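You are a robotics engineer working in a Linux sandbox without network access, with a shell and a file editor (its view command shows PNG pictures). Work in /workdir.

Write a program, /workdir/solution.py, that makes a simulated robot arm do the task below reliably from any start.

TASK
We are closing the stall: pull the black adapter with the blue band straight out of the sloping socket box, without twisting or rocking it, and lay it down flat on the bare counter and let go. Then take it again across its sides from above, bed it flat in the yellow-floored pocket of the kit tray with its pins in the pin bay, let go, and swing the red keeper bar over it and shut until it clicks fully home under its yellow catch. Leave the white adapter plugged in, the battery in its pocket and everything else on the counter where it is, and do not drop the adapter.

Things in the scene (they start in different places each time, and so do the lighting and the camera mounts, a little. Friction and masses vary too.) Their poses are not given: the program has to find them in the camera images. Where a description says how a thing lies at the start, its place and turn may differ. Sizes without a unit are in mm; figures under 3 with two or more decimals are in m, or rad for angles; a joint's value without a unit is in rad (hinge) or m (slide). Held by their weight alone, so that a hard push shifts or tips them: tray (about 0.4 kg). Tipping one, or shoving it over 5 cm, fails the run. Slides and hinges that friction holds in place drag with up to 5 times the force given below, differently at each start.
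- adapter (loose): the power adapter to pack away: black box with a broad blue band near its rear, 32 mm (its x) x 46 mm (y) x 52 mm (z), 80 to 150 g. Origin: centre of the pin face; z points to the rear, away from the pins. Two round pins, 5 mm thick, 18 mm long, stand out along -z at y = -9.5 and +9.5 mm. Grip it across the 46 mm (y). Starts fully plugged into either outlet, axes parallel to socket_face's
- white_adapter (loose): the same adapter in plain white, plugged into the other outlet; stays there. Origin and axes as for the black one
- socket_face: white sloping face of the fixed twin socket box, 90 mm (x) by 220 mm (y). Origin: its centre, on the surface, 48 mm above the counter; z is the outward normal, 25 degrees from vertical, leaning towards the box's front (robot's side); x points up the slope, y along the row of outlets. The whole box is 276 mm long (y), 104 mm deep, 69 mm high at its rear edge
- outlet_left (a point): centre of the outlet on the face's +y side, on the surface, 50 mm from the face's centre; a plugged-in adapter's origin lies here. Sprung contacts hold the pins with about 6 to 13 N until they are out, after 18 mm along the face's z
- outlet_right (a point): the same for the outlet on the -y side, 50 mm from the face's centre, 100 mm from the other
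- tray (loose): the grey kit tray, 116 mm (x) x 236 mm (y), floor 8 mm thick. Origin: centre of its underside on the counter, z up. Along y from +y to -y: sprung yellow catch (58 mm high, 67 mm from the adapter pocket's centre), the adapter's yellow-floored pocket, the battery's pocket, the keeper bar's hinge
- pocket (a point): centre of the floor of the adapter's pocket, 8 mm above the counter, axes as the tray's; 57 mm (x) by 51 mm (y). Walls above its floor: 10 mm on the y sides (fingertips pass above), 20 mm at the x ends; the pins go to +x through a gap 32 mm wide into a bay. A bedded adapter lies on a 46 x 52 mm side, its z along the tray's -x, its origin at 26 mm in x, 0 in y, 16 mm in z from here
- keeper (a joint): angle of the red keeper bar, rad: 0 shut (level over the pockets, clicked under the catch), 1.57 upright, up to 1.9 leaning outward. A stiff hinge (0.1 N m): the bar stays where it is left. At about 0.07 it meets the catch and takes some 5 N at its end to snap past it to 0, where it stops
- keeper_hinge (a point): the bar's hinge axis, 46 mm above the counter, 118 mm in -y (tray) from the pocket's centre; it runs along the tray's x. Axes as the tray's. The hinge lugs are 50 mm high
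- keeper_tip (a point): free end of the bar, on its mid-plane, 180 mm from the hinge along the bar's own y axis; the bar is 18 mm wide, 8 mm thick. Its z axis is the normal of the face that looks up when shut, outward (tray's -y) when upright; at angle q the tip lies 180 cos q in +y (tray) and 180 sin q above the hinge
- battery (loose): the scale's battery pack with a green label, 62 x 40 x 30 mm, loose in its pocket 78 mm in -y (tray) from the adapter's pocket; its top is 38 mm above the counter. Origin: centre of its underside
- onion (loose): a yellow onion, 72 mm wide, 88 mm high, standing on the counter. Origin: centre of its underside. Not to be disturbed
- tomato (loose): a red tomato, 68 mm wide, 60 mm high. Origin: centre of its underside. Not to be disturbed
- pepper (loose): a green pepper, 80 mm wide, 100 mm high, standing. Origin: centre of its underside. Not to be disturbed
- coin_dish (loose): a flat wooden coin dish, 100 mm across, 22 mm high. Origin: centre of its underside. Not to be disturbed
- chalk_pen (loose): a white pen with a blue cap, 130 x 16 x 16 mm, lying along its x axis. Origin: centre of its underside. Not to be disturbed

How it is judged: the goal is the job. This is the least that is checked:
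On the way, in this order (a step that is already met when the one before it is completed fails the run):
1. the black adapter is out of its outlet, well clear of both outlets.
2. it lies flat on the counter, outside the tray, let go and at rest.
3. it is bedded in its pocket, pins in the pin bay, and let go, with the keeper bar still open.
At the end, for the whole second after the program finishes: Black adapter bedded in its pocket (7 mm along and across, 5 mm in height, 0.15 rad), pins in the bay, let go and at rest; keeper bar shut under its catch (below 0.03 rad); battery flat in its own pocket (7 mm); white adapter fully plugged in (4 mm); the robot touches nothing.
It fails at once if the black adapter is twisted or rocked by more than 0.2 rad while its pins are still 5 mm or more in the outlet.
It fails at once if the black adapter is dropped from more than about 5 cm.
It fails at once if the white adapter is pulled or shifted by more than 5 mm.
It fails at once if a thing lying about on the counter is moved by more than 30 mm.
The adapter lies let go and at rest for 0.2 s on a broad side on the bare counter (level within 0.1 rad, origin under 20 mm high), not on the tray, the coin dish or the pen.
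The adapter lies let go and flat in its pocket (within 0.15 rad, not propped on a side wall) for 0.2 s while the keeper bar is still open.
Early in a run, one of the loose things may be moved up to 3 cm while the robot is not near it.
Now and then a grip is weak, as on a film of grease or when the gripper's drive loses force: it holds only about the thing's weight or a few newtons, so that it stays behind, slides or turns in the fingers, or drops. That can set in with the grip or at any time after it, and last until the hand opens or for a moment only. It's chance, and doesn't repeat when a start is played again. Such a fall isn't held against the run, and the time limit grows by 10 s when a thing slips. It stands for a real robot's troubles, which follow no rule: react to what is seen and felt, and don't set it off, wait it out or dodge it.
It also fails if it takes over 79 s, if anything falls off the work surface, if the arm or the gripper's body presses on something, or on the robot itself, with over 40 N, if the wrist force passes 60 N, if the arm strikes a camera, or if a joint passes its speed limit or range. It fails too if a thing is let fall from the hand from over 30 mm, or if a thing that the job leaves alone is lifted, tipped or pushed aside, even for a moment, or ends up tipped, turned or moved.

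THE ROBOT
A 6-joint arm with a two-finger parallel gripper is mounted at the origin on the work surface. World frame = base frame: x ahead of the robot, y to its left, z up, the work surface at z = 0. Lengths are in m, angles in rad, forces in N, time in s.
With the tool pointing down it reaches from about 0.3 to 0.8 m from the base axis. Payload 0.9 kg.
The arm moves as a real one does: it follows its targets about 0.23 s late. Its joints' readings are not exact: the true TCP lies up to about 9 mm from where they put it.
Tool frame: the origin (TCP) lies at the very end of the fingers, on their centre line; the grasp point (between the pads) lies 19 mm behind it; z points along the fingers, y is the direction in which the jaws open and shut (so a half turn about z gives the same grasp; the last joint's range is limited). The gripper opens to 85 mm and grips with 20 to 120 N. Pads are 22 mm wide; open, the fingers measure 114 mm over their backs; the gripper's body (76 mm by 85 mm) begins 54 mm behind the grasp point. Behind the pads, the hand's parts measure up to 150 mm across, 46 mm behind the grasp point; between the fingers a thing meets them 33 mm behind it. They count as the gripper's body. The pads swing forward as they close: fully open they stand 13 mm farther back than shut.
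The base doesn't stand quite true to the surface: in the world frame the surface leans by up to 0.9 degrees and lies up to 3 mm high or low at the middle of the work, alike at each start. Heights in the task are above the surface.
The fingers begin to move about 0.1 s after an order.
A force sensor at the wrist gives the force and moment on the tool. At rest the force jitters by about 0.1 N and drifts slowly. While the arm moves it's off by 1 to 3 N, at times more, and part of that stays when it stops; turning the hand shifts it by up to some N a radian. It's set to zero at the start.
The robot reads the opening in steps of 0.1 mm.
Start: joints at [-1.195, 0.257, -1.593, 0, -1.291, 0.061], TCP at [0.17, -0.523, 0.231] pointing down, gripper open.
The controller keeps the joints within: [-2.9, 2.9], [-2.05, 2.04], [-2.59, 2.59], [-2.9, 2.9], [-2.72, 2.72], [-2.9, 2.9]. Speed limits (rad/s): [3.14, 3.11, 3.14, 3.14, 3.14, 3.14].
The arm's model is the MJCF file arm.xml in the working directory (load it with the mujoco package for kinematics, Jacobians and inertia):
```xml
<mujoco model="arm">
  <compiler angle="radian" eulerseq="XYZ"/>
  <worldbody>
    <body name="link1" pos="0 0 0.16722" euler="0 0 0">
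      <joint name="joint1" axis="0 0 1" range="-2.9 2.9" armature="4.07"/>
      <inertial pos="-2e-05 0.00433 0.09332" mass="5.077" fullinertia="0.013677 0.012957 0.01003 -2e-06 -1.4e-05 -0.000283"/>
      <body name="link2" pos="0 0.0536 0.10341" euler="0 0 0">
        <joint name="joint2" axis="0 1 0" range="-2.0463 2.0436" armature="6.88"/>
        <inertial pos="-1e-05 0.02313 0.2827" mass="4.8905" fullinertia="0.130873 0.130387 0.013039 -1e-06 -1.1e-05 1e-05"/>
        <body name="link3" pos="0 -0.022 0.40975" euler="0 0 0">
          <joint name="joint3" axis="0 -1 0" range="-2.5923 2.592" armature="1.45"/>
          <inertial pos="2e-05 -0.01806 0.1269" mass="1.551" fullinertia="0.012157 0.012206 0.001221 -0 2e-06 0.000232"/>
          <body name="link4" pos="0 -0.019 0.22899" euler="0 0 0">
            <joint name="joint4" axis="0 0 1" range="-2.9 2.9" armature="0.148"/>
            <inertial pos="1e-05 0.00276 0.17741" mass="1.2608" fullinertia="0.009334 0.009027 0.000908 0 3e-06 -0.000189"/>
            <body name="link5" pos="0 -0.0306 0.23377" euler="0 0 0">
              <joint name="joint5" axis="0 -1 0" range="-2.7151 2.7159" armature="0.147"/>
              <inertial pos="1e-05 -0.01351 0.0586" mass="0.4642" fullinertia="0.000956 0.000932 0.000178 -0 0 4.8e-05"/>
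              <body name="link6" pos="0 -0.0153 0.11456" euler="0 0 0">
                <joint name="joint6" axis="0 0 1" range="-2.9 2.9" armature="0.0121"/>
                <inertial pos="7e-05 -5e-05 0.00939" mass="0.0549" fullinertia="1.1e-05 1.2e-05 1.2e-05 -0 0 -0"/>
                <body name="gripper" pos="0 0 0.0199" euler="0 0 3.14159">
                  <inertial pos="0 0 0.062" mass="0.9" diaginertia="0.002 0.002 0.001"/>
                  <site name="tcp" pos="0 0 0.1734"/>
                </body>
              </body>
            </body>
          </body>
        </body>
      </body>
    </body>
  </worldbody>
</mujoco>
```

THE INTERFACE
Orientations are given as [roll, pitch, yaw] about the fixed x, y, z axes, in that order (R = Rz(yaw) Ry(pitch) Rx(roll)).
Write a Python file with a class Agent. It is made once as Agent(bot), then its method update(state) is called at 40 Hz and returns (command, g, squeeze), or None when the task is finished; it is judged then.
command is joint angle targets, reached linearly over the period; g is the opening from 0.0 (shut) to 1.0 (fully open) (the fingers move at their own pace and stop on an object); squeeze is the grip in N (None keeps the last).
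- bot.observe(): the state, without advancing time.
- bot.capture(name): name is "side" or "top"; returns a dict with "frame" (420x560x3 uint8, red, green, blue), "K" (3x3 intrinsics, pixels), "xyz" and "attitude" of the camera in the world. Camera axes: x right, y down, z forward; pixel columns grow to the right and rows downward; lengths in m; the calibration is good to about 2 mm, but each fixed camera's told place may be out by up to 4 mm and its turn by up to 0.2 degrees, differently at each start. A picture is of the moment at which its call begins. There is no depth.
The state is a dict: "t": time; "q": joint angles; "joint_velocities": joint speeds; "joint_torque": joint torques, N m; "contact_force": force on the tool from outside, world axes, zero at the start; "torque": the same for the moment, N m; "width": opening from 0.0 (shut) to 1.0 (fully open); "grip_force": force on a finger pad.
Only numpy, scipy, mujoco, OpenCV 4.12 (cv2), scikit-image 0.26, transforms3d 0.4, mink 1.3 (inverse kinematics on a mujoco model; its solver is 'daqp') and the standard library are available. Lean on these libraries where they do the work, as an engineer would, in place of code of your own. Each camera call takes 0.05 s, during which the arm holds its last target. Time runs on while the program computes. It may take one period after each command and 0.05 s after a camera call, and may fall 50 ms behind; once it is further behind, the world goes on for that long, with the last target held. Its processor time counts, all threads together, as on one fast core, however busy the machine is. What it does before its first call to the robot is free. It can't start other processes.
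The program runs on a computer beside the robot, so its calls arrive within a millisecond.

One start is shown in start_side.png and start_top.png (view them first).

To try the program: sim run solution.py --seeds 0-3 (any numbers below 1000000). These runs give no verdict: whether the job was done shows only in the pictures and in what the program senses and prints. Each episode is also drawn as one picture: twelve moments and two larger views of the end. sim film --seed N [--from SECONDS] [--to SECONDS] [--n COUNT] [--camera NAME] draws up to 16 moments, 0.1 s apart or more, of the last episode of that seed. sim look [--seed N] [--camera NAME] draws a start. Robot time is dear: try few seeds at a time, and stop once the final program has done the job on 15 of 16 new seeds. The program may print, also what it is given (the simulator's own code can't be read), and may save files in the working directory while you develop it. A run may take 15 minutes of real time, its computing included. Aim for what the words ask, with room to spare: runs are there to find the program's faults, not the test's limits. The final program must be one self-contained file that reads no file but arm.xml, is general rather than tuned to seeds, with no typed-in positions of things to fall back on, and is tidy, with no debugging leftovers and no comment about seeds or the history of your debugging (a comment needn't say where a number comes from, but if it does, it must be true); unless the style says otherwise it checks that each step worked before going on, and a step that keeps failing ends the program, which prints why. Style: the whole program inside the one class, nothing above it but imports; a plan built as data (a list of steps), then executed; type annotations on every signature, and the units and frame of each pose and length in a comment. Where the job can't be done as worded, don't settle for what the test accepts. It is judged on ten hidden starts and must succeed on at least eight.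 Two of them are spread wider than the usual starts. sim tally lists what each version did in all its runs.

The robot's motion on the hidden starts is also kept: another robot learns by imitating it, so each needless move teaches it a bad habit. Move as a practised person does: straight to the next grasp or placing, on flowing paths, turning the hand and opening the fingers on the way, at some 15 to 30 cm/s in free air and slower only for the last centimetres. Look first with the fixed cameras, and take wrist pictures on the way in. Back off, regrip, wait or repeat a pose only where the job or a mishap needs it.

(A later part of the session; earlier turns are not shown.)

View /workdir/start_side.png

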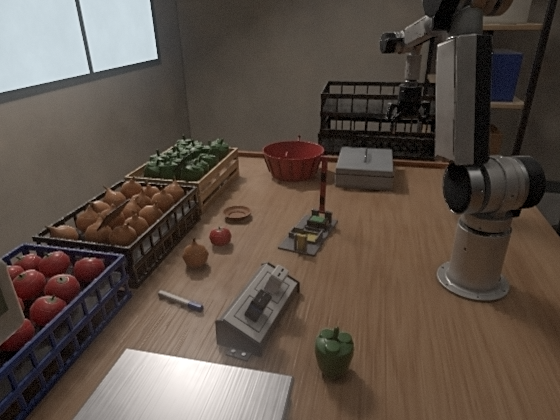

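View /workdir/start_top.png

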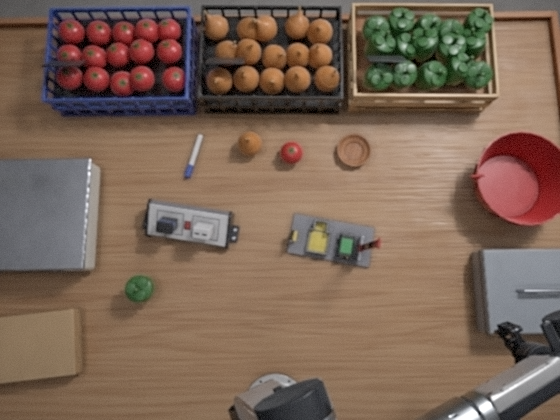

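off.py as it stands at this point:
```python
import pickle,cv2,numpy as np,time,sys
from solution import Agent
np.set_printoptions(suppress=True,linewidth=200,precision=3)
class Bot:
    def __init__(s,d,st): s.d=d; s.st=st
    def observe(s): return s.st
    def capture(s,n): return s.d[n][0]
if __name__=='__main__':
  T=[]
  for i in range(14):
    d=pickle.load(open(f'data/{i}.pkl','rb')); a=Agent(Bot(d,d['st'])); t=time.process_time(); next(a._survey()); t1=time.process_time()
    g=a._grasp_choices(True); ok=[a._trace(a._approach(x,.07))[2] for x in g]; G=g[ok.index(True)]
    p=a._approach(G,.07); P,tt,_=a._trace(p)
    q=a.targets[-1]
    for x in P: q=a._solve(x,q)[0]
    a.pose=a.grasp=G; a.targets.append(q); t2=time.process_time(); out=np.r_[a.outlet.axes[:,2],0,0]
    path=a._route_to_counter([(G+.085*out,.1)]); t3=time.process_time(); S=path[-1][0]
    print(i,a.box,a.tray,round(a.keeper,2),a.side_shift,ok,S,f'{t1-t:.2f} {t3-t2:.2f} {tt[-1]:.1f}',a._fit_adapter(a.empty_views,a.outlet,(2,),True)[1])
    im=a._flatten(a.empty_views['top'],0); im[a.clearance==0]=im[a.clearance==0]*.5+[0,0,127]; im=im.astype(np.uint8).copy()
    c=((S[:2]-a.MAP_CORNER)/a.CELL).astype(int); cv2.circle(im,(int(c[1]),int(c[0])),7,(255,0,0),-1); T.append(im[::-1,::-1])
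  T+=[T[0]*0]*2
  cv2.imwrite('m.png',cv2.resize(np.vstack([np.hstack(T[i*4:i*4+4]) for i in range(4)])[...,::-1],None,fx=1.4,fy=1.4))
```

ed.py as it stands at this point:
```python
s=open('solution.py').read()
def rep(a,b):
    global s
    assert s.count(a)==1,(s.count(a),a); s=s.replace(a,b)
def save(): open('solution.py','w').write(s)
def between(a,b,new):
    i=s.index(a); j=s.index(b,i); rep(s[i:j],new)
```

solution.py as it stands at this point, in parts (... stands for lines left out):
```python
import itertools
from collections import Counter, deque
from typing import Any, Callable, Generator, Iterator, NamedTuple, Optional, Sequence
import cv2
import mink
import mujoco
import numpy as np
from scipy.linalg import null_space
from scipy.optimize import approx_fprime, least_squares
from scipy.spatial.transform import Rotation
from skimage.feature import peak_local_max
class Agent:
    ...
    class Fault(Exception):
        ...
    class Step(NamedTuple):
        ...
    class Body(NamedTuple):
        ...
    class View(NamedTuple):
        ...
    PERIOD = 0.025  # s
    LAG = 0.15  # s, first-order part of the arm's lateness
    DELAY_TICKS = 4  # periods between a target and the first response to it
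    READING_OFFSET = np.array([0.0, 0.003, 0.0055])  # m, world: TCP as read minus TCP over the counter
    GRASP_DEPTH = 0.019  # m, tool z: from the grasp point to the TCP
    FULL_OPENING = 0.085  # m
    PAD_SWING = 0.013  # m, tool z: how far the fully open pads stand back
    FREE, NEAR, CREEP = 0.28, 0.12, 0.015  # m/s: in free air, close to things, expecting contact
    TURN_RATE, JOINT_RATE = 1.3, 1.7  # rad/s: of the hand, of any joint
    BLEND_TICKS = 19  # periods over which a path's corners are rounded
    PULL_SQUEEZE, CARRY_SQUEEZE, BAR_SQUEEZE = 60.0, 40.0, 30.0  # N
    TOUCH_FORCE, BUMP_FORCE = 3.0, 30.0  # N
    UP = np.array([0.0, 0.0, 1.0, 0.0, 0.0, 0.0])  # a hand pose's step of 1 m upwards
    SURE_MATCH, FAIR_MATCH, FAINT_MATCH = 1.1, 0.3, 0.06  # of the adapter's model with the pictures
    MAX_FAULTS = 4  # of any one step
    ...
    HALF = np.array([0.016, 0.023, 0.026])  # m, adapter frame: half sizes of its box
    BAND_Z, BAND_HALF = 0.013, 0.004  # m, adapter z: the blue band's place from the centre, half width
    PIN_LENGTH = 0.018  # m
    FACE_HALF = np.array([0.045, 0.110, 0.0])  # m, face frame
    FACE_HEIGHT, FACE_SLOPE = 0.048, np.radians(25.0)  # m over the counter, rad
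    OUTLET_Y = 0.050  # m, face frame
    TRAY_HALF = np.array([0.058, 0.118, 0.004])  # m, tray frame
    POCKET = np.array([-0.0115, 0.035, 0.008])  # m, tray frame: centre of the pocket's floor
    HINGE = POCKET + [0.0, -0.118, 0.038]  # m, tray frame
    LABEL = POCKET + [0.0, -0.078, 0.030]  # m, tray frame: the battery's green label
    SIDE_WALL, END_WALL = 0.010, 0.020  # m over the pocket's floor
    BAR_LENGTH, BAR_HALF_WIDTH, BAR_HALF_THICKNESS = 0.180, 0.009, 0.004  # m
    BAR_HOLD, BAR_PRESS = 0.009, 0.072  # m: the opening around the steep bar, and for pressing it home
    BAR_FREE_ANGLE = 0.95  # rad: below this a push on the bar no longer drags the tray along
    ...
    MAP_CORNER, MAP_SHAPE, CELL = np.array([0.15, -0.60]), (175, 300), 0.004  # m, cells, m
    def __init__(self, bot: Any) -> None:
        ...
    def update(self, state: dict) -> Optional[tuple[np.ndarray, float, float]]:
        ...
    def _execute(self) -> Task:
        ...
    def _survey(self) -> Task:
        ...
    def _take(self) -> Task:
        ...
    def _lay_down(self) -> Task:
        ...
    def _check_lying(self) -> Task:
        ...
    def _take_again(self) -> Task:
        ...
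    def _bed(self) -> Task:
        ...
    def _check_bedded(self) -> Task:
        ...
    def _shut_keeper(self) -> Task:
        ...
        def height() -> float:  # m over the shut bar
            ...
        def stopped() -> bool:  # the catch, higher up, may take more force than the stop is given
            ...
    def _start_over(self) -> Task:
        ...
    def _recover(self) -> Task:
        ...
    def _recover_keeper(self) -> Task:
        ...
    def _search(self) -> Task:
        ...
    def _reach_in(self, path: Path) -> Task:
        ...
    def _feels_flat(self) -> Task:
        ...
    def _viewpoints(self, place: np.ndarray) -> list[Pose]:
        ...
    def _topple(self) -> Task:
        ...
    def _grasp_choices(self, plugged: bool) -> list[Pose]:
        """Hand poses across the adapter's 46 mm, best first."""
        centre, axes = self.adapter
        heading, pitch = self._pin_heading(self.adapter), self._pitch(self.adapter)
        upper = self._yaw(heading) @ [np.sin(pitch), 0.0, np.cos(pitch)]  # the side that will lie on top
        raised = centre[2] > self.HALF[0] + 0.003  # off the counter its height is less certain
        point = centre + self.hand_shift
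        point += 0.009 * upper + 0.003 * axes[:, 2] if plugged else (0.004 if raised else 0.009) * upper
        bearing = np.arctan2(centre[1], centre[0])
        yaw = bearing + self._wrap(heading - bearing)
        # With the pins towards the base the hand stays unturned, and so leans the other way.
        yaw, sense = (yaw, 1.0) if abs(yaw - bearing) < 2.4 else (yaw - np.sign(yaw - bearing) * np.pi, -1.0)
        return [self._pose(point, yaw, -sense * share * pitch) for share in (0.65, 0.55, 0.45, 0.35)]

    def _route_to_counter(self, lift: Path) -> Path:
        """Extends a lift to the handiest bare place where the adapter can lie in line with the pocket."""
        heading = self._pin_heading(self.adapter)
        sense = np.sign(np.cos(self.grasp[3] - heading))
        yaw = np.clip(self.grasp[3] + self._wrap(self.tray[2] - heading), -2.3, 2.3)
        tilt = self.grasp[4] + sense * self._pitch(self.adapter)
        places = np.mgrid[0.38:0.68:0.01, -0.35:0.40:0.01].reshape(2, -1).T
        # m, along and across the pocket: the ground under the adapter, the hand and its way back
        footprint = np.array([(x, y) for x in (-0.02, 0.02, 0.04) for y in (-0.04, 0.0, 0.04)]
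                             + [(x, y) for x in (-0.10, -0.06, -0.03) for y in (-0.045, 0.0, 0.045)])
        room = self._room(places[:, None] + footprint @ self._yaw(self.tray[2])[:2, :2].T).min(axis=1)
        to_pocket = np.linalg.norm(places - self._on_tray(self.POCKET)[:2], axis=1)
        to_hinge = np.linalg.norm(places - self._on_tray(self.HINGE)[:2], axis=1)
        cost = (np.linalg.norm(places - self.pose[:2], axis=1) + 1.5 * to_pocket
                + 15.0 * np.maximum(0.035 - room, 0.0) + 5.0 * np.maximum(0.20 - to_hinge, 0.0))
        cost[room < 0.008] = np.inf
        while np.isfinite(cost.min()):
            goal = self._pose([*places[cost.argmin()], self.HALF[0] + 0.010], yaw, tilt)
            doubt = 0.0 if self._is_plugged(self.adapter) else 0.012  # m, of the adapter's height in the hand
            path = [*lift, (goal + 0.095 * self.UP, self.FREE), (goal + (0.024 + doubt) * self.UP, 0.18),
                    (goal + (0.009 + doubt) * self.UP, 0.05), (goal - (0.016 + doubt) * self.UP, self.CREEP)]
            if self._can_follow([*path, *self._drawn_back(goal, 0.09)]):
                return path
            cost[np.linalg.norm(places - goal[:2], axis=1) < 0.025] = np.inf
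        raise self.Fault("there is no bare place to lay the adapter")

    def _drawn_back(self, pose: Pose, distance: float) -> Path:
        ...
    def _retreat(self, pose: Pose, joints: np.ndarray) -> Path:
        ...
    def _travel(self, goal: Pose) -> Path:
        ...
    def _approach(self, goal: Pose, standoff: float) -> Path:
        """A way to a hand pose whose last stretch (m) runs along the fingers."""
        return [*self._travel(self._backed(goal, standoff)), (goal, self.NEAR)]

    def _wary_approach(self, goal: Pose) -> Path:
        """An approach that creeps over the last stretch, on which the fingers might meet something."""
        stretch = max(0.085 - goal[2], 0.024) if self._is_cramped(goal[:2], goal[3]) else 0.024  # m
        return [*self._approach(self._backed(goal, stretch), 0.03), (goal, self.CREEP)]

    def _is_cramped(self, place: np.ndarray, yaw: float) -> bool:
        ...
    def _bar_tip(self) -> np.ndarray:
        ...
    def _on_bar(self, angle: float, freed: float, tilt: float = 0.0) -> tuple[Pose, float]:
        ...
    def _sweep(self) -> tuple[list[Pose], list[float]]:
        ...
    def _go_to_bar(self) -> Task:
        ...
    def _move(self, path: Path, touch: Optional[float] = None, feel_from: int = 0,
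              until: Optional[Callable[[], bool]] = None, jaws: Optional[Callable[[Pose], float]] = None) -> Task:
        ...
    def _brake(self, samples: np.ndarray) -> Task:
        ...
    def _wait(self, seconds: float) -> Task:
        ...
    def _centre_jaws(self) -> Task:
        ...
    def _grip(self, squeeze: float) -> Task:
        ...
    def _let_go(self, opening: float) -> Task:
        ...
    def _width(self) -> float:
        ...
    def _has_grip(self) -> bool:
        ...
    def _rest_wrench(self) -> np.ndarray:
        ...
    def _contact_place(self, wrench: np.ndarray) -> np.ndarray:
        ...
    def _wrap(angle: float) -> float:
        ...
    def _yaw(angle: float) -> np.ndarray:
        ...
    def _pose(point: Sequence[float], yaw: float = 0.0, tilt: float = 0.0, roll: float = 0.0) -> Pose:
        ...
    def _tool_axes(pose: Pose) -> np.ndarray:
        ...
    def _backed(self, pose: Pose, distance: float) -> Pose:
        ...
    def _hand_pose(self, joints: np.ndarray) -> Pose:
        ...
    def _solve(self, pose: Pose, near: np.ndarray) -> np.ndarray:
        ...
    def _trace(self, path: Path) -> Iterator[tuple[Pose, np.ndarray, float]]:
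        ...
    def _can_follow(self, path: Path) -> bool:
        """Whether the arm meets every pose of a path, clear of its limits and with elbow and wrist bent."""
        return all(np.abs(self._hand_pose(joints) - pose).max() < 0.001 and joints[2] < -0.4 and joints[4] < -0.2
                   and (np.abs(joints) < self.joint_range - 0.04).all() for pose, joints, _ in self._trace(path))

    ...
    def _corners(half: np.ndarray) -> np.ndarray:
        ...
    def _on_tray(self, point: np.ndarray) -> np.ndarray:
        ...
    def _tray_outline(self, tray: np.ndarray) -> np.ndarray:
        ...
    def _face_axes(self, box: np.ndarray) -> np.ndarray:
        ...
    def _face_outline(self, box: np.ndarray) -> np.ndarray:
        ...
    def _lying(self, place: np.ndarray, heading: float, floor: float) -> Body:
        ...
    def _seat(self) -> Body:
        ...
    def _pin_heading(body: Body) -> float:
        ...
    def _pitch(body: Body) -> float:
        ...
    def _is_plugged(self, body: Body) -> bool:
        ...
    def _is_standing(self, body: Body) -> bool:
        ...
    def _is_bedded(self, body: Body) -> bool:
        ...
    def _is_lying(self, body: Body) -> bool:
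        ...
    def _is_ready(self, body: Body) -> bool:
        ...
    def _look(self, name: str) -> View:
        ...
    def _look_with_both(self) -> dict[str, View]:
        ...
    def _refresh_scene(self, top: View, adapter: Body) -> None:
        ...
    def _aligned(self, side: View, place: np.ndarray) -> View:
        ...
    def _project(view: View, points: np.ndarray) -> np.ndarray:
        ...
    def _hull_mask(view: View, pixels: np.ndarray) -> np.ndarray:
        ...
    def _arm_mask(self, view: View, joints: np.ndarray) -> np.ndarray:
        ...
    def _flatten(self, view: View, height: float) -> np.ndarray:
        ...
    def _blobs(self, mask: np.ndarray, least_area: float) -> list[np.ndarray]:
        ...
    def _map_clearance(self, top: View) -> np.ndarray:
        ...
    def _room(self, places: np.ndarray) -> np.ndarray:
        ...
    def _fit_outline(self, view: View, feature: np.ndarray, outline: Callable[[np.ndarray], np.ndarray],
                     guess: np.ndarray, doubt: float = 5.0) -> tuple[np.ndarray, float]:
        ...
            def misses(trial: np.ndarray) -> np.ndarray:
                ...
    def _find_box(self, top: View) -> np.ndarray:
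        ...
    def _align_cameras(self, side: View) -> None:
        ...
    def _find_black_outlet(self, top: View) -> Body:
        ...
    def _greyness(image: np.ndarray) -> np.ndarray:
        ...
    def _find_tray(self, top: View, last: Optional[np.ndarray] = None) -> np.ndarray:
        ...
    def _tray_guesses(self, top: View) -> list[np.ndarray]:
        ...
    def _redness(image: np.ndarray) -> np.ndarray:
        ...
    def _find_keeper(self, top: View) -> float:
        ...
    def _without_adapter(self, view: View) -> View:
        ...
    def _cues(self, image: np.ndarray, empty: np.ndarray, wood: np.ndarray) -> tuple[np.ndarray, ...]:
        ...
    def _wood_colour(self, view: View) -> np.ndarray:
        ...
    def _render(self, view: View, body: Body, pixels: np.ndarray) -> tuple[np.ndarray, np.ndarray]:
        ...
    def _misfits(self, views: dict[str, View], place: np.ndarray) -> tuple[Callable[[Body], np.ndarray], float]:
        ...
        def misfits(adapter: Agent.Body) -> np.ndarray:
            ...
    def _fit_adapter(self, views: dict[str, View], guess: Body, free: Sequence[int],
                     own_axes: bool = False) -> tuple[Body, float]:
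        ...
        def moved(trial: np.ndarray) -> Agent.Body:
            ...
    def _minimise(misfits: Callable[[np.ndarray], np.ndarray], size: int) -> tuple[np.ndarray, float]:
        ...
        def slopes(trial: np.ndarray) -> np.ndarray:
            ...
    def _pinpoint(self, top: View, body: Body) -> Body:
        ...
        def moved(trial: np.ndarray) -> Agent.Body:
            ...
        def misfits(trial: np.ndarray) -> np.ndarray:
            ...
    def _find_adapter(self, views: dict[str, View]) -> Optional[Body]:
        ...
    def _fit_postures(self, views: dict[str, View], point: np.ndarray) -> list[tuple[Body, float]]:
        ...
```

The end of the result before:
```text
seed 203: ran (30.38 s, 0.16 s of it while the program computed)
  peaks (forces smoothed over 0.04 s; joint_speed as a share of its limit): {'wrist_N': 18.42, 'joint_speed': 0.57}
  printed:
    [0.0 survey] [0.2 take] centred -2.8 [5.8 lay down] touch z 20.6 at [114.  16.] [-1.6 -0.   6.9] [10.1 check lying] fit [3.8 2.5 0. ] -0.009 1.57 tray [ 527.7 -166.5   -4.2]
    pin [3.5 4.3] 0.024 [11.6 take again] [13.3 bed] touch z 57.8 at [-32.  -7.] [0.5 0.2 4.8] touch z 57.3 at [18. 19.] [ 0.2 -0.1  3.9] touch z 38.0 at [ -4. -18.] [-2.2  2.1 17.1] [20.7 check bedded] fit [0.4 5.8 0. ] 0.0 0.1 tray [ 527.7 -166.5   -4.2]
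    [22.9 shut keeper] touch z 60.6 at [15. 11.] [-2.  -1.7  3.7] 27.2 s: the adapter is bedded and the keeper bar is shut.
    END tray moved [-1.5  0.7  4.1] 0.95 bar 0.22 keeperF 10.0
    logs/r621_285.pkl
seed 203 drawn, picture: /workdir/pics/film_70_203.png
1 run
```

```bash
cd /workdir && cat > lp.py <<'E'
from off import *
T=[]
for f in sys.argv[1:]:
    L,P=pickle.load(open(f'logs/{f}.pkl','rb')); b=Bot({'top':[P[0][1]],'side':[P[1][1]]},L[0]); a=Agent(b); next(a._survey()); c0=a.clearance
    n,c,st,tag=P[2]; b.d['top']=[c]; a.state=st; a._refresh_scene(a._look('top'),a.adapter)
    r=next(r for r in L if r['tag']=='lay_down'); a.pose=a.grasp=a._hand_pose(r['q']); a.targets.append(np.array(r['q']))
    cf=a._can_follow; tried=[]
    def g(p): ok=cf(p); tried.append((p[-1][0][:2],ok)); return ok
    a._can_follow=g
    S=a._route_to_counter([(a.pose+.085*a._pose(a.outlet.axes[:,2]),.1)])[-1][0]; print(f,S,len(tried))
    im=a._flatten(a.empty_views['top'],0); im[a.clearance==0]=im[a.clearance==0]*.5+[0,0,127]; im=im.astype(np.uint8).copy()
    c=((S[:2]-a.MAP_CORNER)/a.CELL).astype(int); cv2.circle(im,(int(c[1]),int(c[0])),7,(255,0,0),-1); T.append(im[::-1,::-1])
while len(T)%3: T.append(T[0]*0)
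cv2.imwrite('m.png',cv2.resize(np.vstack([np.hstack(T[i:i+3]) for i in range(0,len(T),3)])[...,::-1],None,fx=1.8,fy=1.8))
E
python lp.py r621_285 r583_264 r674_135 r463_289 r429_110 r581_227 r499_150 r516_301 r513_203 r542_298 r545_244 r596_171
```

View /workdir/m.png

```text
r621_285 [ 0.46   0.31   0.01  -0.003  0.737  0.   ] 27
r583_264 [0.44  0.    0.01  0.297 0.51  0.   ] 1
r674_135 [ 0.41  -0.19   0.01  -0.064  0.737  0.   ] 4
r463_289 [0.48  0.07  0.01  0.257 0.397 0.   ] 3
r429_110 [ 0.61  -0.12   0.01  -0.151  0.398  0.   ] 3
r581_227 [ 0.41  -0.06   0.01   0.141  0.51   0.   ] 12
r499_150 [ 0.46  -0.08   0.01   0.04   0.398  0.   ] 1
r516_301 [ 0.48  -0.07   0.01  -0.021  0.396  0.   ] 2
r513_203 [ 0.46  -0.09   0.01  -0.065  0.397  0.   ] 1
r542_298 [0.53  0.    0.01  0.096 0.399 0.   ] 1
r545_244 [ 0.4    0.08   0.01  -0.215  0.397  0.   ] 1
r596_171 [ 0.47   0.11   0.01  -0.113  0.512  0.   ] 9
```

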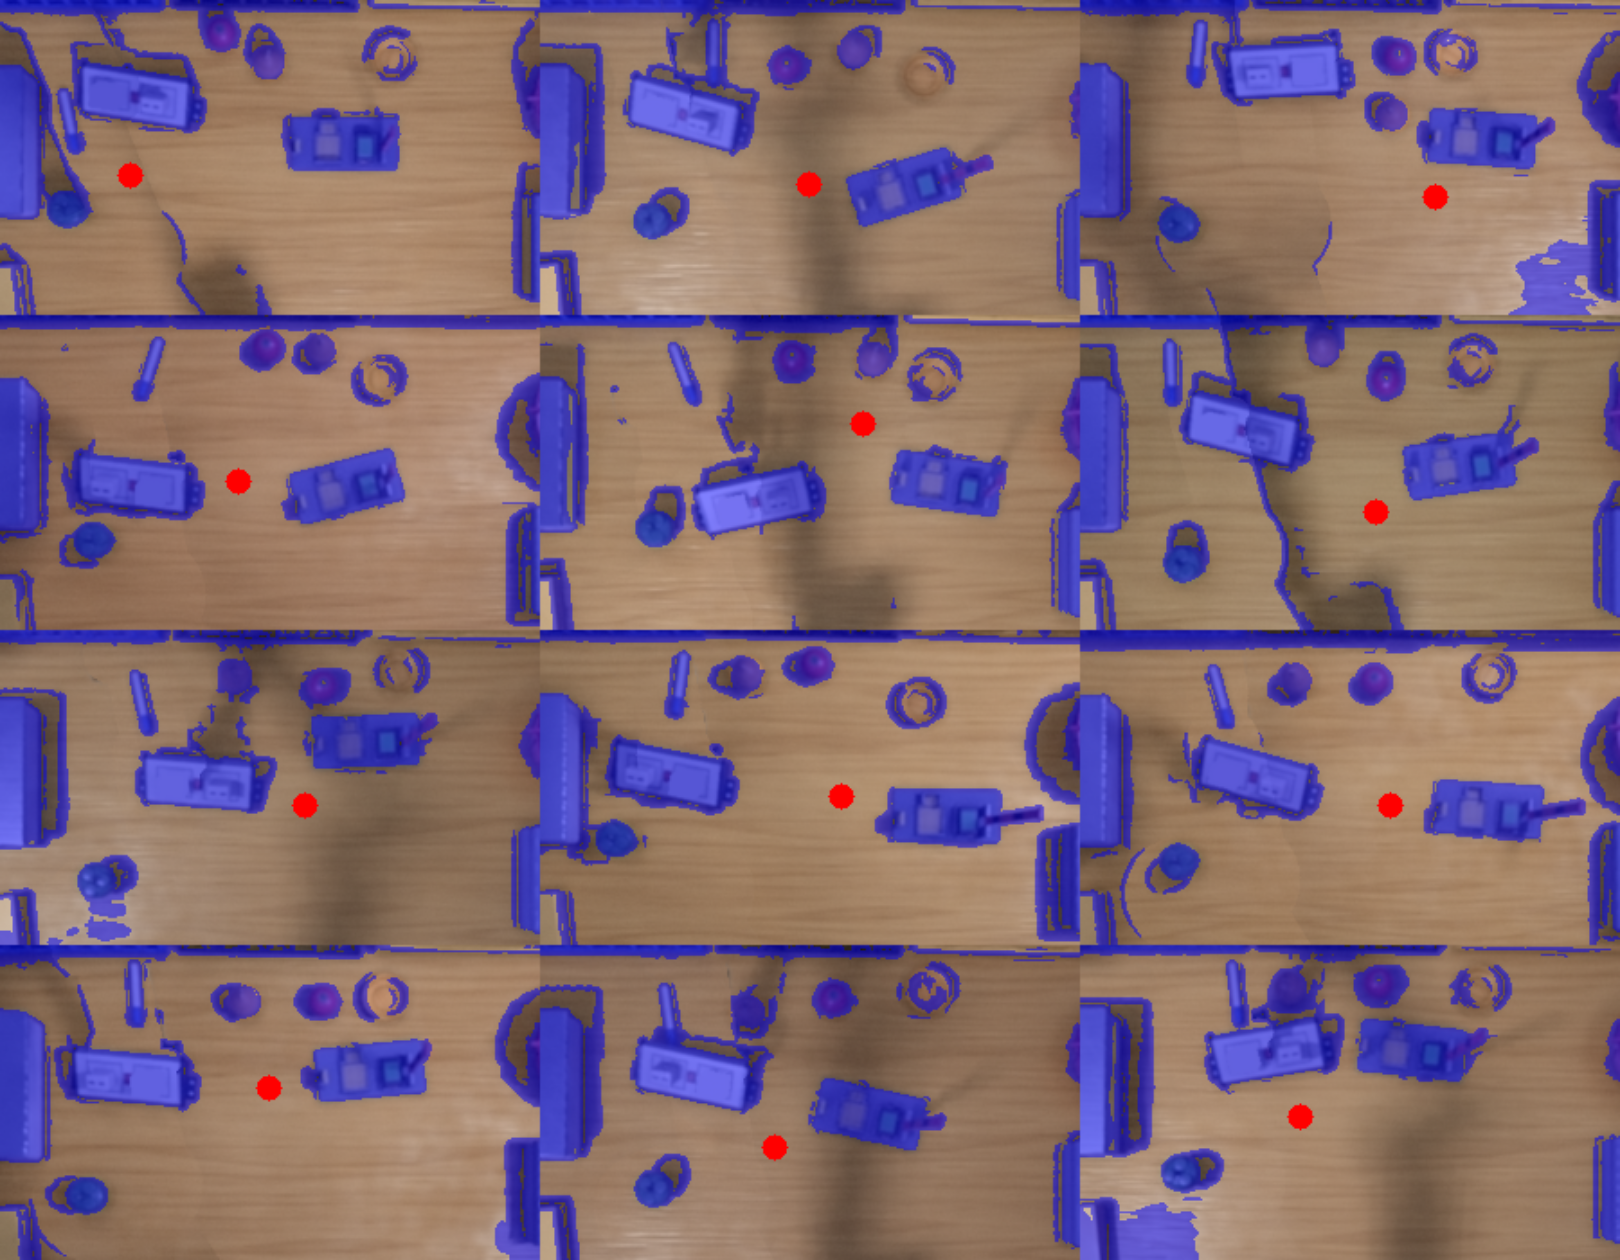

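```bash
cd /workdir && cat > reach.py <<'E'
from off import *
L,P=pickle.load(open('logs/r621_285.pkl','rb')); b=Bot({'top':[P[0][1]],'side':[P[1][1]]},L[0]); a=Agent(b); next(a._survey())
p0,q0=a.pose,a.targets[-1]
for byaw in(-.3,0,.3):
 for r in(.66,.70,.73,.76,.79,.82):
  c=np.r_[r*np.cos(.45),r*np.sin(.45),.0716]; ax=a._face_axes([0,0,byaw]); a.adapter=a.outlet=a.Body(c,ax); g=a._grasp_choices(True)[0]; o=''
  for sh in(.65,.55,.45,.35,.25,.15,.05,-.1):
    g[4]=-sh*1.134; o+='+' if a._can_follow(a._approach(g,.07)) else '.'
  print(byaw,r,o)
for tilt in(.4,.51,.62,.74,.85,.96,1.08):
  print('tilt',tilt)
  for x in np.arange(.62,.33,-.04):
    o=''
    for y in np.arange(.3,-.31,-.1):
      g=a._pose([x,y,.026],0,tilt); q=a._solve(a._pose([x,y,.15],0,0),a._solve(a._pose([.5,-.2,.2],0,0),q0))
      for t in np.linspace(0,1,6): q=a._solve(a._pose([x,y,.15-.124*t],0,tilt*t),q)
      o+=f' {q[2]:5.2f},{q[3]:5.2f},{q[4]:5.2f} |'
    print(f'{x:.2f}',o)
E
python reach.py
```

```text
-0.3 0.66 .+++++++
-0.3 0.7 ..++++++
-0.3 0.73 ...+++++
-0.3 0.76 .....+++
-0.3 0.79 ......++
-0.3 0.82 .......+
0 0.66 ..++++++
0 0.7 ...+++++
0 0.73 ....++++
0 0.76 .....+++
0 0.79 ......++
0 0.82 .......+
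0.3 0.66 ..++++++
0.3 0.7 ...+++++
0.3 0.73 ....++++
0.3 0.76 .....+++
0.3 0.79 ......++
0.3 0.82 .......+
tilt 0.4
0.62  -1.70,-0.45,-0.52 | -1.83,-0.41,-0.43 | -1.90,-0.29,-0.37 | -1.91,-0.08,-0.35 | -1.87, 0.13,-0.38 | -1.77, 0.27,-0.46 | -1.63, 0.35,-0.55 |
0.58  -1.81,-0.51,-0.49 | -1.95,-0.47,-0.39 | -2.02,-0.34,-0.33 | -2.03,-0.10,-0.31 | -1.97, 0.16,-0.35 | -1.88, 0.32,-0.43 | -1.73, 0.39,-0.53 |
0.54  -1.91,-0.57,-0.47 | -2.05,-0.55,-0.37 | -2.13,-0.42,-0.29 | -2.14,-0.12,-0.27 | -2.08, 0.19,-0.32 | -1.97, 0.36,-0.40 | -1.83, 0.43,-0.51 |
0.50  -2.01,-0.63,-0.45 | -2.16,-0.63,-0.35 | -2.24,-0.50,-0.26 | -2.24,-0.15,-0.24 | -2.18, 0.22,-0.29 | -2.07, 0.42,-0.39 | -1.91, 0.48,-0.49 |
0.46  -2.10,-0.68,-0.44 | -2.26,-0.71,-0.34 | -2.35,-0.60,-0.24 | -2.35,-0.19,-0.21 | -2.27, 0.27,-0.27 | -2.15, 0.47,-0.38 | -2.00, 0.52,-0.49 |
0.42  -2.18,-0.73,-0.44 | -2.35,-0.78,-0.33 | -2.45,-0.71,-0.23 | -2.46,-0.24,-0.19 | -2.36, 0.32,-0.26 | -2.24, 0.53,-0.38 | -2.07, 0.57,-0.49 |
0.38  -2.25,-0.77,-0.45 | -2.43,-0.84,-0.34 | -2.55,-0.79,-0.23 | -2.56,-0.28,-0.18 | -2.45, 0.37,-0.26 | -2.32, 0.58,-0.39 | -2.14, 0.60,-0.50 |
0.34  -2.32,-0.79,-0.47 | -2.51,-0.88,-0.37 | -2.59,-0.65,-0.30 | -2.59,-0.07,-0.24 | -2.54, 0.41,-0.28 | -2.39, 0.62,-0.40 | -2.20, 0.64,-0.52 |
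tilt 0.51
0.62  -1.80,-0.77,-0.40 | -1.94,-0.81,-0.29 | -2.02,-0.70,-0.20 | -2.01,-0.21,-0.17 | -1.93, 0.28,-0.24 | -1.83, 0.50,-0.34 | -1.69, 0.57,-0.46 |
0.58  -1.91,-0.87,-0.39 | -2.06,-0.95,-0.27 | -2.14,-0.92,-0.16 | -2.13,-0.31,-0.12 | -2.03, 0.36,-0.21 | -1.93, 0.58,-0.32 | -1.78, 0.63,-0.45 |
0.54  -2.01,-0.95,-0.39 | -2.16,-1.09,-0.26 | -2.26,-1.20,-0.14 | -2.25,-0.52,-0.07 | -2.13, 0.45,-0.19 | -2.02, 0.67,-0.32 | -1.87, 0.70,-0.44 |
0.50  -2.10,-1.03,-0.39 | -2.26,-1.22,-0.26 | -2.37,-1.48,-0.13 | -2.40,-1.57, 0.01 | -2.22, 0.56,-0.18 | -2.11, 0.75,-0.32 | -1.96, 0.75,-0.44 |
0.46  -2.18,-1.08,-0.40 | -2.35,-1.31,-0.27 | -2.46,-1.68,-0.13 | -2.59,-2.40, 0.11 | -2.31, 0.67,-0.18 | -2.19, 0.83,-0.32 | -2.03, 0.81,-0.45 |
0.42  -2.26,-1.12,-0.42 | -2.44,-1.36,-0.29 | -2.56,-1.79,-0.14 | -2.54,-0.39, 0.03 | -2.39, 0.78,-0.18 | -2.27, 0.90,-0.34 | -2.10, 0.85,-0.47 |
0.38  -2.32,-1.13,-0.44 | -2.52,-1.38,-0.32 | -2.59,-1.29,-0.20 | -2.59,-0.04,-0.05 | -2.48, 0.86,-0.20 | -2.35, 0.94,-0.37 | -2.17, 0.88,-0.50 |
0.34  -2.38,-1.12,-0.48 | -2.59,-1.35,-0.36 | -2.59,-0.86,-0.30 | -2.59, 1.12,-0.06 | -2.57, 0.90,-0.23 | -2.42, 0.97,-0.41 | -2.23, 0.90,-0.53 |
tilt 0.62
0.62  -1.90,-1.25,-0.35 | -2.04,-1.56,-0.23 | -2.12,-2.13,-0.10 | -1.96, 1.01,-0.12 | -1.96, 0.77,-0.14 | -1.87, 0.91,-0.28 | -1.74, 0.88,-0.40 |
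0.58  -1.99,-1.35,-0.36 | -2.14,-1.71,-0.24 | -2.21,-2.36,-0.11 | -2.04, 1.49,-0.09 | -2.06, 0.98,-0.14 | -1.96, 1.03,-0.28 | -1.83, 0.96,-0.41 |
0.54  -2.08,-1.42,-0.37 | -2.23,-1.81,-0.26 | -2.30,-2.49,-0.14 | -2.21, 0.58, 0.01 | -2.15, 1.19,-0.15 | -2.05, 1.14,-0.29 | -1.91, 1.03,-0.42 |
0.50  -2.17,-1.47,-0.40 | -2.32,-1.87,-0.29 | -2.40,-2.56,-0.16 | -2.27, 1.25, 0.01 | -2.24, 1.37,-0.17 | -2.14, 1.22,-0.32 | -1.99, 1.08,-0.44 |
0.46  -2.24,-1.49,-0.42 | -2.41,-1.89,-0.32 | -2.49,-2.58,-0.19 | -2.41, 0.72, 0.07 | -2.33, 1.48,-0.20 | -2.23, 1.28,-0.35 | -2.07, 1.12,-0.47 |
0.42  -2.31,-1.48,-0.46 | -2.49,-1.87,-0.35 | -2.58,-2.57,-0.21 | -2.51, 0.66, 0.10 | -2.43, 1.54,-0.23 | -2.31, 1.31,-0.38 | -2.14, 1.14,-0.50 |
0.38  -2.38,-1.46,-0.49 | -2.57,-1.82,-0.39 | -2.59,-2.65,-0.18 | -2.59, 0.81, 0.09 | -2.52, 1.54,-0.27 | -2.38, 1.31,-0.42 | -2.20, 1.15,-0.54 |
0.34  -2.43,-1.41,-0.53 | -2.59,-1.60,-0.45 | -2.59,-1.22,-0.34 | -2.59, 2.17,-0.11 | -2.59, 1.45,-0.31 | -2.45, 1.29,-0.47 | -2.25, 1.13,-0.58 |
tilt 0.74
0.62  -1.96,-1.76,-0.38 | -2.09,-2.20,-0.30 | -2.14,-2.79,-0.22 | -2.14,-2.90,-0.17 | -2.01, 1.85,-0.20 | -1.92, 1.51,-0.30 | -1.78, 1.29,-0.41 |
0.58  -2.05,-1.81,-0.41 | -2.19,-2.24,-0.33 | -2.24,-2.80,-0.26 | -2.21, 0.30, 0.21 | -2.12, 1.98,-0.24 | -2.01, 1.60,-0.33 | -1.87, 1.35,-0.44 |
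0.54  -2.14,-1.83,-0.45 | -2.28,-2.26,-0.37 | -2.34,-2.78,-0.30 | -2.30, 2.72,-0.25 | -2.22, 2.06,-0.28 | -2.11, 1.65,-0.37 | -1.95, 1.40,-0.47 |
0.50  -2.22,-1.83,-0.48 | -2.36,-2.26,-0.41 | -2.44,-2.76,-0.33 | -2.41, 0.27, 0.29 | -2.32, 2.08,-0.32 | -2.19, 1.68,-0.41 | -2.03, 1.42,-0.50 |
0.46  -2.29,-1.81,-0.52 | -2.45,-2.23,-0.45 | -2.53,-2.73,-0.37 | -2.54,-2.90,-0.31 | -2.41, 2.08,-0.36 | -2.28, 1.68,-0.45 | -2.10, 1.42,-0.54 |
0.42  -2.35,-1.77,-0.56 | -2.53,-2.18,-0.49 | -2.59,-2.71,-0.37 | -2.59, 2.65,-0.34 | -2.50, 2.04,-0.40 | -2.35, 1.66,-0.49 | -2.17, 1.41,-0.58 |
0.38  -2.41,-1.71,-0.60 | -2.59,-2.07,-0.53 | -2.59,-2.72,-0.29 | -2.59, 0.81, 0.21 | -2.58, 1.96,-0.44 | -2.42, 1.61,-0.54 | -2.23, 1.38,-0.63 |
0.34  -2.46,-1.62,-0.64 | -2.59,-1.78,-0.59 | -2.59,-1.73,-0.46 | -2.59, 1.43,-0.02 | -2.59, 1.69,-0.47 | -2.49, 1.54,-0.60 | -2.28, 1.34,-0.67 |
tilt 0.85
0.62  -2.00,-2.06,-0.48 | -2.12,-2.46,-0.43 | -2.18,-2.79,-0.39 | -2.15, 2.79,-0.35 | -2.09, 2.35,-0.36 | -1.97, 1.93,-0.41 | -1.82, 1.63,-0.48 |
0.58  -2.09,-2.07,-0.52 | -2.22,-2.46,-0.48 | -2.28,-2.77,-0.43 | -2.27, 0.19, 0.41 | -2.19, 2.36,-0.41 | -2.07, 1.96,-0.45 | -1.91, 1.65,-0.52 |
0.54  -2.17,-2.06,-0.56 | -2.31,-2.45,-0.52 | -2.37,-2.75,-0.47 | -2.37, 0.19, 0.46 | -2.29, 2.36,-0.46 | -2.16, 1.96,-0.50 | -1.99, 1.66,-0.56 |
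0.50  -2.25,-2.03,-0.60 | -2.39,-2.42,-0.56 | -2.47,-2.72,-0.50 | -2.47, 0.20, 0.50 | -2.38, 2.34,-0.50 | -2.24, 1.95,-0.54 | -2.07, 1.65,-0.60 |
0.46  -2.31,-1.99,-0.64 | -2.48,-2.38,-0.61 | -2.56,-2.69,-0.54 | -2.56, 0.21, 0.54 | -2.47, 2.30,-0.55 | -2.32, 1.91,-0.59 | -2.14, 1.63,-0.64 |
0.42  -2.38,-1.93,-0.68 | -2.55,-2.32,-0.65 | -2.59,-2.65,-0.53 | -2.59, 2.64,-0.49 | -2.55, 2.23,-0.59 | -2.39, 1.85,-0.64 | -2.20, 1.59,-0.69 |
0.38  -2.43,-1.85,-0.72 | -2.59,-2.16,-0.69 | -2.59,-2.60,-0.52 | -2.59, 2.29,-0.37 | -2.59, 2.06,-0.62 | -2.46, 1.78,-0.68 | -2.25, 1.54,-0.73 |
0.34  -2.48,-1.75,-0.76 | -2.59,-1.89,-0.74 | -2.59,-1.99,-0.67 | -2.59, 1.87,-0.22 | -2.59, 1.81,-0.66 | -2.51, 1.68,-0.73 | -2.29, 1.47,-0.78 |
tilt 0.96
0.62  -2.03,-2.24,-0.61 | -2.15,-2.59,-0.59 | -2.21,-2.77,-0.55 | -2.21, 0.15, 0.56 | -2.14, 2.53,-0.55 | -2.02, 2.17,-0.56 | -1.86, 1.87,-0.59 |
0.58  -2.11,-2.22,-0.66 | -2.24,-2.56,-0.64 | -2.30,-2.75,-0.59 | -2.31, 0.15, 0.61 | -2.24, 2.52,-0.60 | -2.11, 2.16,-0.61 | -1.95, 1.86,-0.64 |
0.54  -2.19,-2.20,-0.70 | -2.33,-2.51,-0.68 | -2.40,-2.72,-0.63 | -2.41, 0.16, 0.67 | -2.33, 2.49,-0.65 | -2.20, 2.14,-0.66 | -2.03, 1.85,-0.68 |
0.50  -2.26,-2.15,-0.74 | -2.41,-2.45,-0.72 | -2.49,-2.69,-0.67 | -2.50, 0.17, 0.72 | -2.42, 2.45,-0.70 | -2.28, 2.10,-0.70 | -2.10, 1.82,-0.73 |
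0.46  -2.33,-2.10,-0.78 | -2.49,-2.37,-0.75 | -2.58,-2.65,-0.69 | -2.59, 0.19, 0.78 | -2.50, 2.37,-0.74 | -2.35, 2.04,-0.75 | -2.16, 1.77,-0.77 |
0.42  -2.39,-2.02,-0.82 | -2.56,-2.28,-0.79 | -2.59,-2.57,-0.71 | -2.59, 0.39, 0.74 | -2.58, 2.28,-0.78 | -2.42, 1.97,-0.80 | -2.21, 1.72,-0.81 |
0.38  -2.44,-1.93,-0.86 | -2.59,-2.13,-0.83 | -2.59,-2.38,-0.79 | -2.59, 0.67, 0.69 | -2.59, 2.11,-0.83 | -2.47, 1.87,-0.84 | -2.26, 1.65,-0.86 |
0.34  -2.48,-1.82,-0.89 | -2.59,-1.92,-0.89 | -2.59,-2.02,-0.91 | -2.59, 2.07,-0.58 | -2.59, 1.89,-0.90 | -2.52, 1.76,-0.88 | -2.30, 1.56,-0.90 |
tilt 1.08
0.62  -2.04,-2.35,-0.78 | -2.16,-2.58,-0.76 | -2.23,-2.76,-0.73 | -2.25,-2.90,-0.71 | -2.17, 2.58,-0.74 | -2.06, 2.31,-0.74 | -1.89, 2.04,-0.74 |
0.58  -2.13,-2.32,-0.82 | -2.25,-2.53,-0.80 | -2.32,-2.73,-0.77 | -2.34, 0.13, 0.84 | -2.26, 2.53,-0.78 | -2.14, 2.28,-0.79 | -1.97, 2.01,-0.79 |
0.54  -2.20,-2.28,-0.87 | -2.33,-2.47,-0.84 | -2.41,-2.70,-0.80 | -2.43, 0.14, 0.90 | -2.34, 2.47,-0.82 | -2.23, 2.24,-0.84 | -2.05, 1.98,-0.83 |
0.50  -2.27,-2.22,-0.91 | -2.41,-2.41,-0.87 | -2.50,-2.66,-0.83 | -2.52, 0.16, 0.97 | -2.42, 2.40,-0.85 | -2.30, 2.19,-0.89 | -2.11, 1.93,-0.88 |
0.46  -2.33,-2.13,-0.94 | -2.48,-2.32,-0.89 | -2.59,-2.61,-0.85 | -2.59, 0.20, 1.04 | -2.50, 2.32,-0.88 | -2.37, 2.12,-0.93 | -2.17, 1.87,-0.92 |
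0.42  -2.38,-2.03,-0.96 | -2.55,-2.22,-0.92 | -2.59,-2.49,-0.88 | -2.59, 0.37, 1.14 | -2.57, 2.22,-0.90 | -2.42, 2.01,-0.96 | -2.22, 1.80,-0.96 |
0.38  -2.42,-1.91,-0.99 | -2.59,-2.08,-0.94 | -2.59,-2.25,-0.95 | -2.59, 2.29,-0.92 | -2.59, 2.05,-0.95 | -2.47, 1.89,-0.99 | -2.26, 1.72,-1.00 |
0.34  -2.45,-1.78,-1.01 | -2.59,-1.87,-0.99 | -2.59,-1.93,-1.02 | -2.59, 2.07,-0.98 | -2.59, 1.84,-1.00 | -2.50, 1.76,-1.01 | -2.29, 1.63,-1.04 |
```

```bash
cd /workdir && cp solution.py v33.py && python - <<'E'
from ed import *
rep('''        """A way to a hand pose whose last stretch (m) runs along the fingers."""
        return [*self._travel(self._backed(goal, standoff)), (goal, self.NEAR)]''','''        """A way to a hand pose whose last stretch (m) runs straight down."""
        return [*self._travel(goal + standoff * self.UP), (goal, self.NEAR)]''')
rep('''self._approach(self._backed(goal, stretch), 0.03)''','''self._approach(goal + stretch * self.UP, 0.03)''')
rep('''        return [self._pose(point, yaw, -sense * share * pitch) for share in (0.65, 0.55, 0.45, 0.35)]''',
'''        # The more of the quarter turn the hand takes on now, the less it leans at the counter, but it costs reach.
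        return [self._pose(point, yaw, -sense * share * pitch) for share in np.arange(0.65, 0.1, -0.05)]''')
rep('''        # m, along and across the pocket: the ground under the adapter, the hand and its way back
        footprint = np.array([(x, y) for x in (-0.02, 0.02, 0.04) for y in (-0.04, 0.0, 0.04)]
                             + [(x, y) for x in (-0.10, -0.06, -0.03) for y in (-0.045, 0.0, 0.045)])''',
'''        # m, along and across the pocket: the ground under the adapter, the leaning hand and its way back
        behind = np.linspace(-0.03, -max(0.10, 0.14 * np.tan(abs(tilt))), 5)
        footprint = np.array([(x, y) for x in (-0.02, 0.02, 0.04) for y in (-0.04, 0.0, 0.04)]
                             + [(x, y) for x in behind for y in (-0.045, 0.0, 0.045)])''')
rep('joints[2] < -0.4 and joints[4] < -0.2','joints[2] < -0.35 and joints[4] < -0.14')
save()
E
cat > kin.py <<'E'
from off import *
import multiprocessing as mp
L,P=pickle.load(open('logs/r621_285.pkl','rb'))
def case(i):
    R=np.random.default_rng(i)
    b=Bot({'top':[P[0][1]],'side':[P[1][1]]},L[0]); a=Agent(b); next(a._survey())
    a.box=np.array([R.uniform(.40,.73),R.uniform(.08,.36),R.uniform(-.45,.45)]); a.tray=np.array([R.uniform(.39,.68),R.uniform(-.37,-.10),R.uniform(-.45,.45)])
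    if a.box[1]-a.tray[1]<.3: a.tray[1]=a.box[1]-.3
    a.keeper=R.uniform(1.4,1.9); ax=a._face_axes(a.box); a.adapter=a.outlet=a.Body(np.r_[a.box[:2],.048]+ax@[0,R.choice([-.05,.05]),.026],ax)
    X=np.stack(np.mgrid[:175,:300],-1)*a.CELL+a.MAP_CORNER; busy=(X[...,0]>.8)|(X[...,1]>.47)
    for p,h in((a.box,[.055,.14]),(a.tray,[.06,.12])): busy|=(np.abs((X-p[:2])@a._yaw(p[2])[:2,:2])<h).all(-1)
    for c in([R.uniform(.3,.42),R.uniform(.3,.42)],[.72,R.uniform(0,.15)],[.72,R.uniform(-.15,0)],[.7,-.25]): busy|=np.linalg.norm(X-c,axis=-1)<.05
    a.clearance=cv2.distanceTransform((~busy).astype(np.uint8),cv2.DIST_L2,5)*a.CELL
    Q=[]; E=[]
    def go(path):
        for _ in a._move(path):
            q=a._solve(a.pose,a.targets[-1]); a.targets.append(q); Q.append(q); E.append(np.abs(a._hand_pose(q)-a.pose).max()); a.state=dict(a.state,q=q); a.wrenches.append(np.zeros(6))
    s=f'{i} r{np.linalg.norm(a.outlet.centre[:2]):.2f} tray{a.tray} '; ok=0
    try:
        t=time.process_time(); p=next((p for p in (a._approach(g,.07) for g in a._grasp_choices(True)) if a._can_follow(p)),None); t0=time.process_time()-t
        if p is None: raise a.Fault('no grasp')
        go(p); a.grasp=a.pose; out=a._pose(ax[:,2]); t=time.process_time()
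        p=a._route_to_counter([(a.pose+.022*out,.05),(a.pose+.085*out,.18)]); t=time.process_time()-t; g=p[-1][0]+.016*a.UP
        go([*p[:-1],(g,.015)]); s+=f'lay{g[[0,1,4]]} cpu{t0:.2f},{t:.2f} '
        go(a._retreat(g,a.targets[-1])); go(a._approach(a._pose([*g[:2],.03],a.tray[2]),.035))
        go([(a.pose+.08*a.UP,.2),(a._pose([*a._seat().centre[:2],.11],a.tray[2]),.22),(a._pose([*a._seat().centre[:2],.038],a.tray[2]),.12)])
        m=a._move; a._move=lambda p,**k:m(p)
        for _ in a._go_to_bar():
            q=a._solve(a.pose,a.targets[-1]); a.targets.append(q); Q.append(q); E.append(np.abs(a._hand_pose(q)-a.pose).max())
        go([(p,.14) for p in a._sweep()[0]]); ok=1
    except a.Fault as f: s+='FAULT '+str(f)
    if Q:
        Q=np.array(Q); v=np.abs(np.diff(Q,axis=0)).max()/.025; s+=f' v{v:.2f} j4 {np.abs(Q[:,3]).max():.2f} err{max(E):.4f} T{len(Q)*.025:.1f}'
        if v>2.1 or max(E)>.002: ok=0
    return ok,s
if __name__=='__main__':
    r=mp.Pool().map(case,range(int(sys.argv[1])))
    for ok,s in sorted(r,key=lambda r:(r[0],r[1].split()[1]))[::1]:
        if not ok or float(s.split()[1][1:])>.68: print('ok ' if ok else 'BAD',s)
    print(sum(o for o,_ in r),len(r))
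E
nproc; time python kin.py 150
```

```text
4
BAD 72 r0.69 tray[ 0.423 -0.218 -0.171] lay[0.53  0.04  0.567] cpu0.03,0.04  v2.23 j4 1.91 err0.0000 T18.6
BAD 79 r0.69 tray[ 0.4   -0.346 -0.337] lay[ 0.55  -0.05   0.567] cpu0.03,0.15  v2.22 j4 1.80 err0.0000 T18.8
BAD 117 r0.69 tray[ 0.495 -0.231 -0.178] lay[0.53  0.03  0.567] cpu0.03,0.05  v2.28 j4 1.95 err0.0000 T18.6
BAD 10 r0.72 tray[ 0.433 -0.232 -0.328] lay[ 0.56  -0.03   0.737] cpu0.05,0.03  v2.18 j4 2.51 err0.0000 T19.4
BAD 4 r0.73 tray[ 0.413 -0.206 -0.111] lay[0.55  0.1   0.737] cpu0.06,0.14  v2.13 j4 2.46 err0.0000 T20.3
BAD 74 r0.73 tray[ 0.584 -0.217  0.022] lay[ 0.44  -0.09   0.737] cpu0.06,0.12  v2.19 j4 2.05 err0.0000 T19.2
BAD 76 r0.73 tray[ 0.599 -0.349 -0.172] lay[ 0.49  -0.19   0.737] cpu0.06,0.08  v2.17 j4 2.05 err0.0000 T20.1
BAD 28 r0.74 tray[ 0.399 -0.356 -0.154] lay[ 0.45  -0.16   0.794] cpu0.06,0.01  v2.30 j4 2.27 err0.0000 T20.6
BAD 100 r0.74 tray[ 0.402 -0.107  0.087] lay[0.49  0.19  0.737] cpu0.06,0.08  v2.15 j4 2.54 err0.0000 T20.2
BAD 66 r0.78 tray[ 0.571 -0.242  0.314] lay[ 0.57  -0.03   0.908] cpu0.08,0.01  v2.21 j4 2.05 err0.0000 T19.9
BAD 98 r0.81 tray[ 0.474 -0.347 -0.135] FAULT no grasp
ok  17 r0.69 tray[ 0.497 -0.312 -0.103] lay[ 0.38  -0.16   0.567] cpu0.03,0.13  v1.94 j4 1.21 err0.0000 T18.2
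ok  40 r0.69 tray[ 0.407 -0.184  0.38 ] lay[0.54  0.02  0.567] cpu0.04,0.01  v1.72 j4 0.97 err0.0000 T18.3
ok  87 r0.69 tray[ 0.529 -0.254 -0.28 ] lay[ 0.54  -0.05   0.397] cpu0.01,0.01  v1.38 j4 0.67 err0.0000 T18.4
ok  104 r0.69 tray[ 0.426 -0.269  0.228] lay[ 0.48  -0.05   0.511] cpu0.02,0.01  v1.70 j4 0.87 err0.0000 T18.4
ok  108 r0.69 tray[ 0.492 -0.305 -0.382] lay[ 0.55  -0.11   0.454] cpu0.02,0.01  v1.44 j4 0.67 err0.0000 T17.9
ok  115 r0.69 tray[ 0.628 -0.37  -0.344] lay[ 0.6   -0.09   0.511] cpu0.02,0.05  v1.58 j4 0.87 err0.0000 T18.9
ok  141 r0.69 tray[ 0.443 -0.224  0.09 ] lay[ 0.47  -0.02   0.397] cpu0.01,0.01  v1.67 j4 0.80 err0.0000 T18.1
ok  5 r0.70 tray[ 0.473 -0.355 -0.105] lay[ 0.52  -0.16   0.624] cpu0.04,0.01  v1.91 j4 1.26 err0.0000 T18.6
ok  9 r0.70 tray[ 0.615 -0.177  0.374] lay[0.56  0.02  0.624] cpu0.04,0.01  v1.75 j4 1.20 err0.0000 T18.5
ok  21 r0.70 tray[ 0.416 -0.2    0.433] lay[0.43  0.03  0.624] cpu0.04,0.01  v1.79 j4 1.43 err0.0000 T18.9
ok  31 r0.70 tray[ 0.527 -0.201 -0.414] lay[0.56  0.    0.624] cpu0.04,0.01  v1.82 j4 1.75 err0.0000 T17.9
ok  51 r0.70 tray[ 0.455 -0.158 -0.255] lay[0.54  0.03  0.624] cpu0.04,0.01  v1.88 j4 2.06 err0.0000 T18.6
ok  59 r0.70 tray[ 0.499 -0.32  -0.306] lay[ 0.52  -0.12   0.397] cpu0.01,0.01  v1.41 j4 0.70 err0.0000 T18.3
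ok  95 r0.70 tray[ 0.5   -0.259 -0.021] lay[ 0.51  -0.06   0.397] cpu0.01,0.01  v1.57 j4 0.77 err0.0000 T18.4
ok  106 r0.70 tray[ 0.525 -0.209 -0.325] lay[ 0.55  -0.01   0.567] cpu0.03,0.01  v1.99 j4 1.67 err0.0000 T17.6
ok  120 r0.70 tray[ 0.58  -0.214  0.056] lay[ 0.44  -0.11   0.567] cpu0.03,0.05  v1.85 j4 1.15 err0.0000 T18.0
ok  146 r0.70 tray[ 0.488 -0.126 -0.307] lay[0.52  0.08  0.567] cpu0.04,0.01  v1.75 j4 1.50 err0.0000 T17.9
ok  46 r0.71 tray[ 0.57  -0.198 -0.374] lay[0.54  0.02  0.681] cpu0.04,0.01  v1.91 j4 2.02 err0.0000 T18.5
ok  55 r0.71 tray[ 0.457 -0.237  0.228] lay[ 0.5   -0.02   0.567] cpu0.03,0.01  v1.80 j4 1.03 err0.0000 T18.7
ok  124 r0.72 tray[ 0.607 -0.193  0.395] lay[0.57  0.01  0.681] cpu0.05,0.01  v1.79 j4 1.41 err0.0000 T18.5
ok  84 r0.73 tray[ 0.646 -0.309  0.212] lay[ 0.6   -0.11   0.737] cpu0.06,0.01  v1.82 j4 1.52 err0.0000 T19.6
ok  101 r0.73 tray[ 0.561 -0.291  0.38 ] lay[ 0.57  -0.07   0.737] cpu0.05,0.01  v1.81 j4 1.46 err0.0000 T18.7
ok  125 r0.73 tray[ 0.442 -0.343  0.252] lay[ 0.46  -0.13   0.681] cpu0.05,0.01  v1.80 j4 1.41 err0.0000 T19.5
ok  50 r0.74 tray[ 0.672 -0.306  0.132] lay[ 0.6   -0.11   0.794] cpu0.07,0.01  v1.94 j4 1.84 err0.0000 T19.4
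ok  93 r0.74 tray[ 0.516 -0.191 -0.399] lay[0.58  0.    0.794] cpu0.06,0.01  v1.89 j4 2.26 err0.0000 T19.3
ok  110 r0.74 tray[ 0.536 -0.305  0.339] lay[ 0.54  -0.09   0.794] cpu0.06,0.01  v1.82 j4 1.63 err0.0000 T18.8
ok  13 r0.75 tray[ 0.466 -0.349  0.402] lay[ 0.47  -0.13   0.851] cpu0.08,0.01  v1.78 j4 1.54 err0.0000 T19.9
ok  118 r0.75 tray[ 0.452 -0.227 -0.417] lay[ 0.56  -0.05   0.794] cpu0.07,0.02  v1.94 j4 2.46 err0.0000 T19.7
ok  82 r0.76 tray[ 0.674 -0.26   0.395] lay[ 0.58  -0.08   0.794] cpu0.07,0.01  v1.84 j4 1.55 err0.0000 T18.9
ok  119 r0.76 tray[ 0.432 -0.166 -0.429] lay[0.53  0.01  0.851] cpu0.07,0.01  v1.95 j4 2.28 err0.0000 T19.3
ok  134 r0.76 tray[ 0.616 -0.288  0.267] lay[ 0.58  -0.09   0.851] cpu0.07,0.01  v1.86 j4 1.83 err0.0000 T19.6
ok  64 r0.77 tray[ 0.482 -0.138 -0.374] lay[0.58  0.04  0.851] cpu0.07,0.01  v1.94 j4 2.24 err0.0000 T19.6
ok  133 r0.77 tray[ 0.557 -0.209 -0.236] lay[0.57  0.12  0.908] cpu0.08,0.09  v1.86 j4 2.31 err0.0000 T20.0
ok  147 r0.79 tray[ 0.55  -0.161 -0.196] lay[0.6   0.16  0.964] cpu0.09,0.08  v1.87 j4 2.30 err0.0000 T19.7
ok  41 r0.80 tray[ 0.63  -0.141 -0.135] lay[0.56  0.23  0.964] cpu0.09,0.34  v1.83 j4 2.17 err0.0000 T20.0
139 150

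real	0m18.875s
user	1m7.228s
sys	0m1.017s
```

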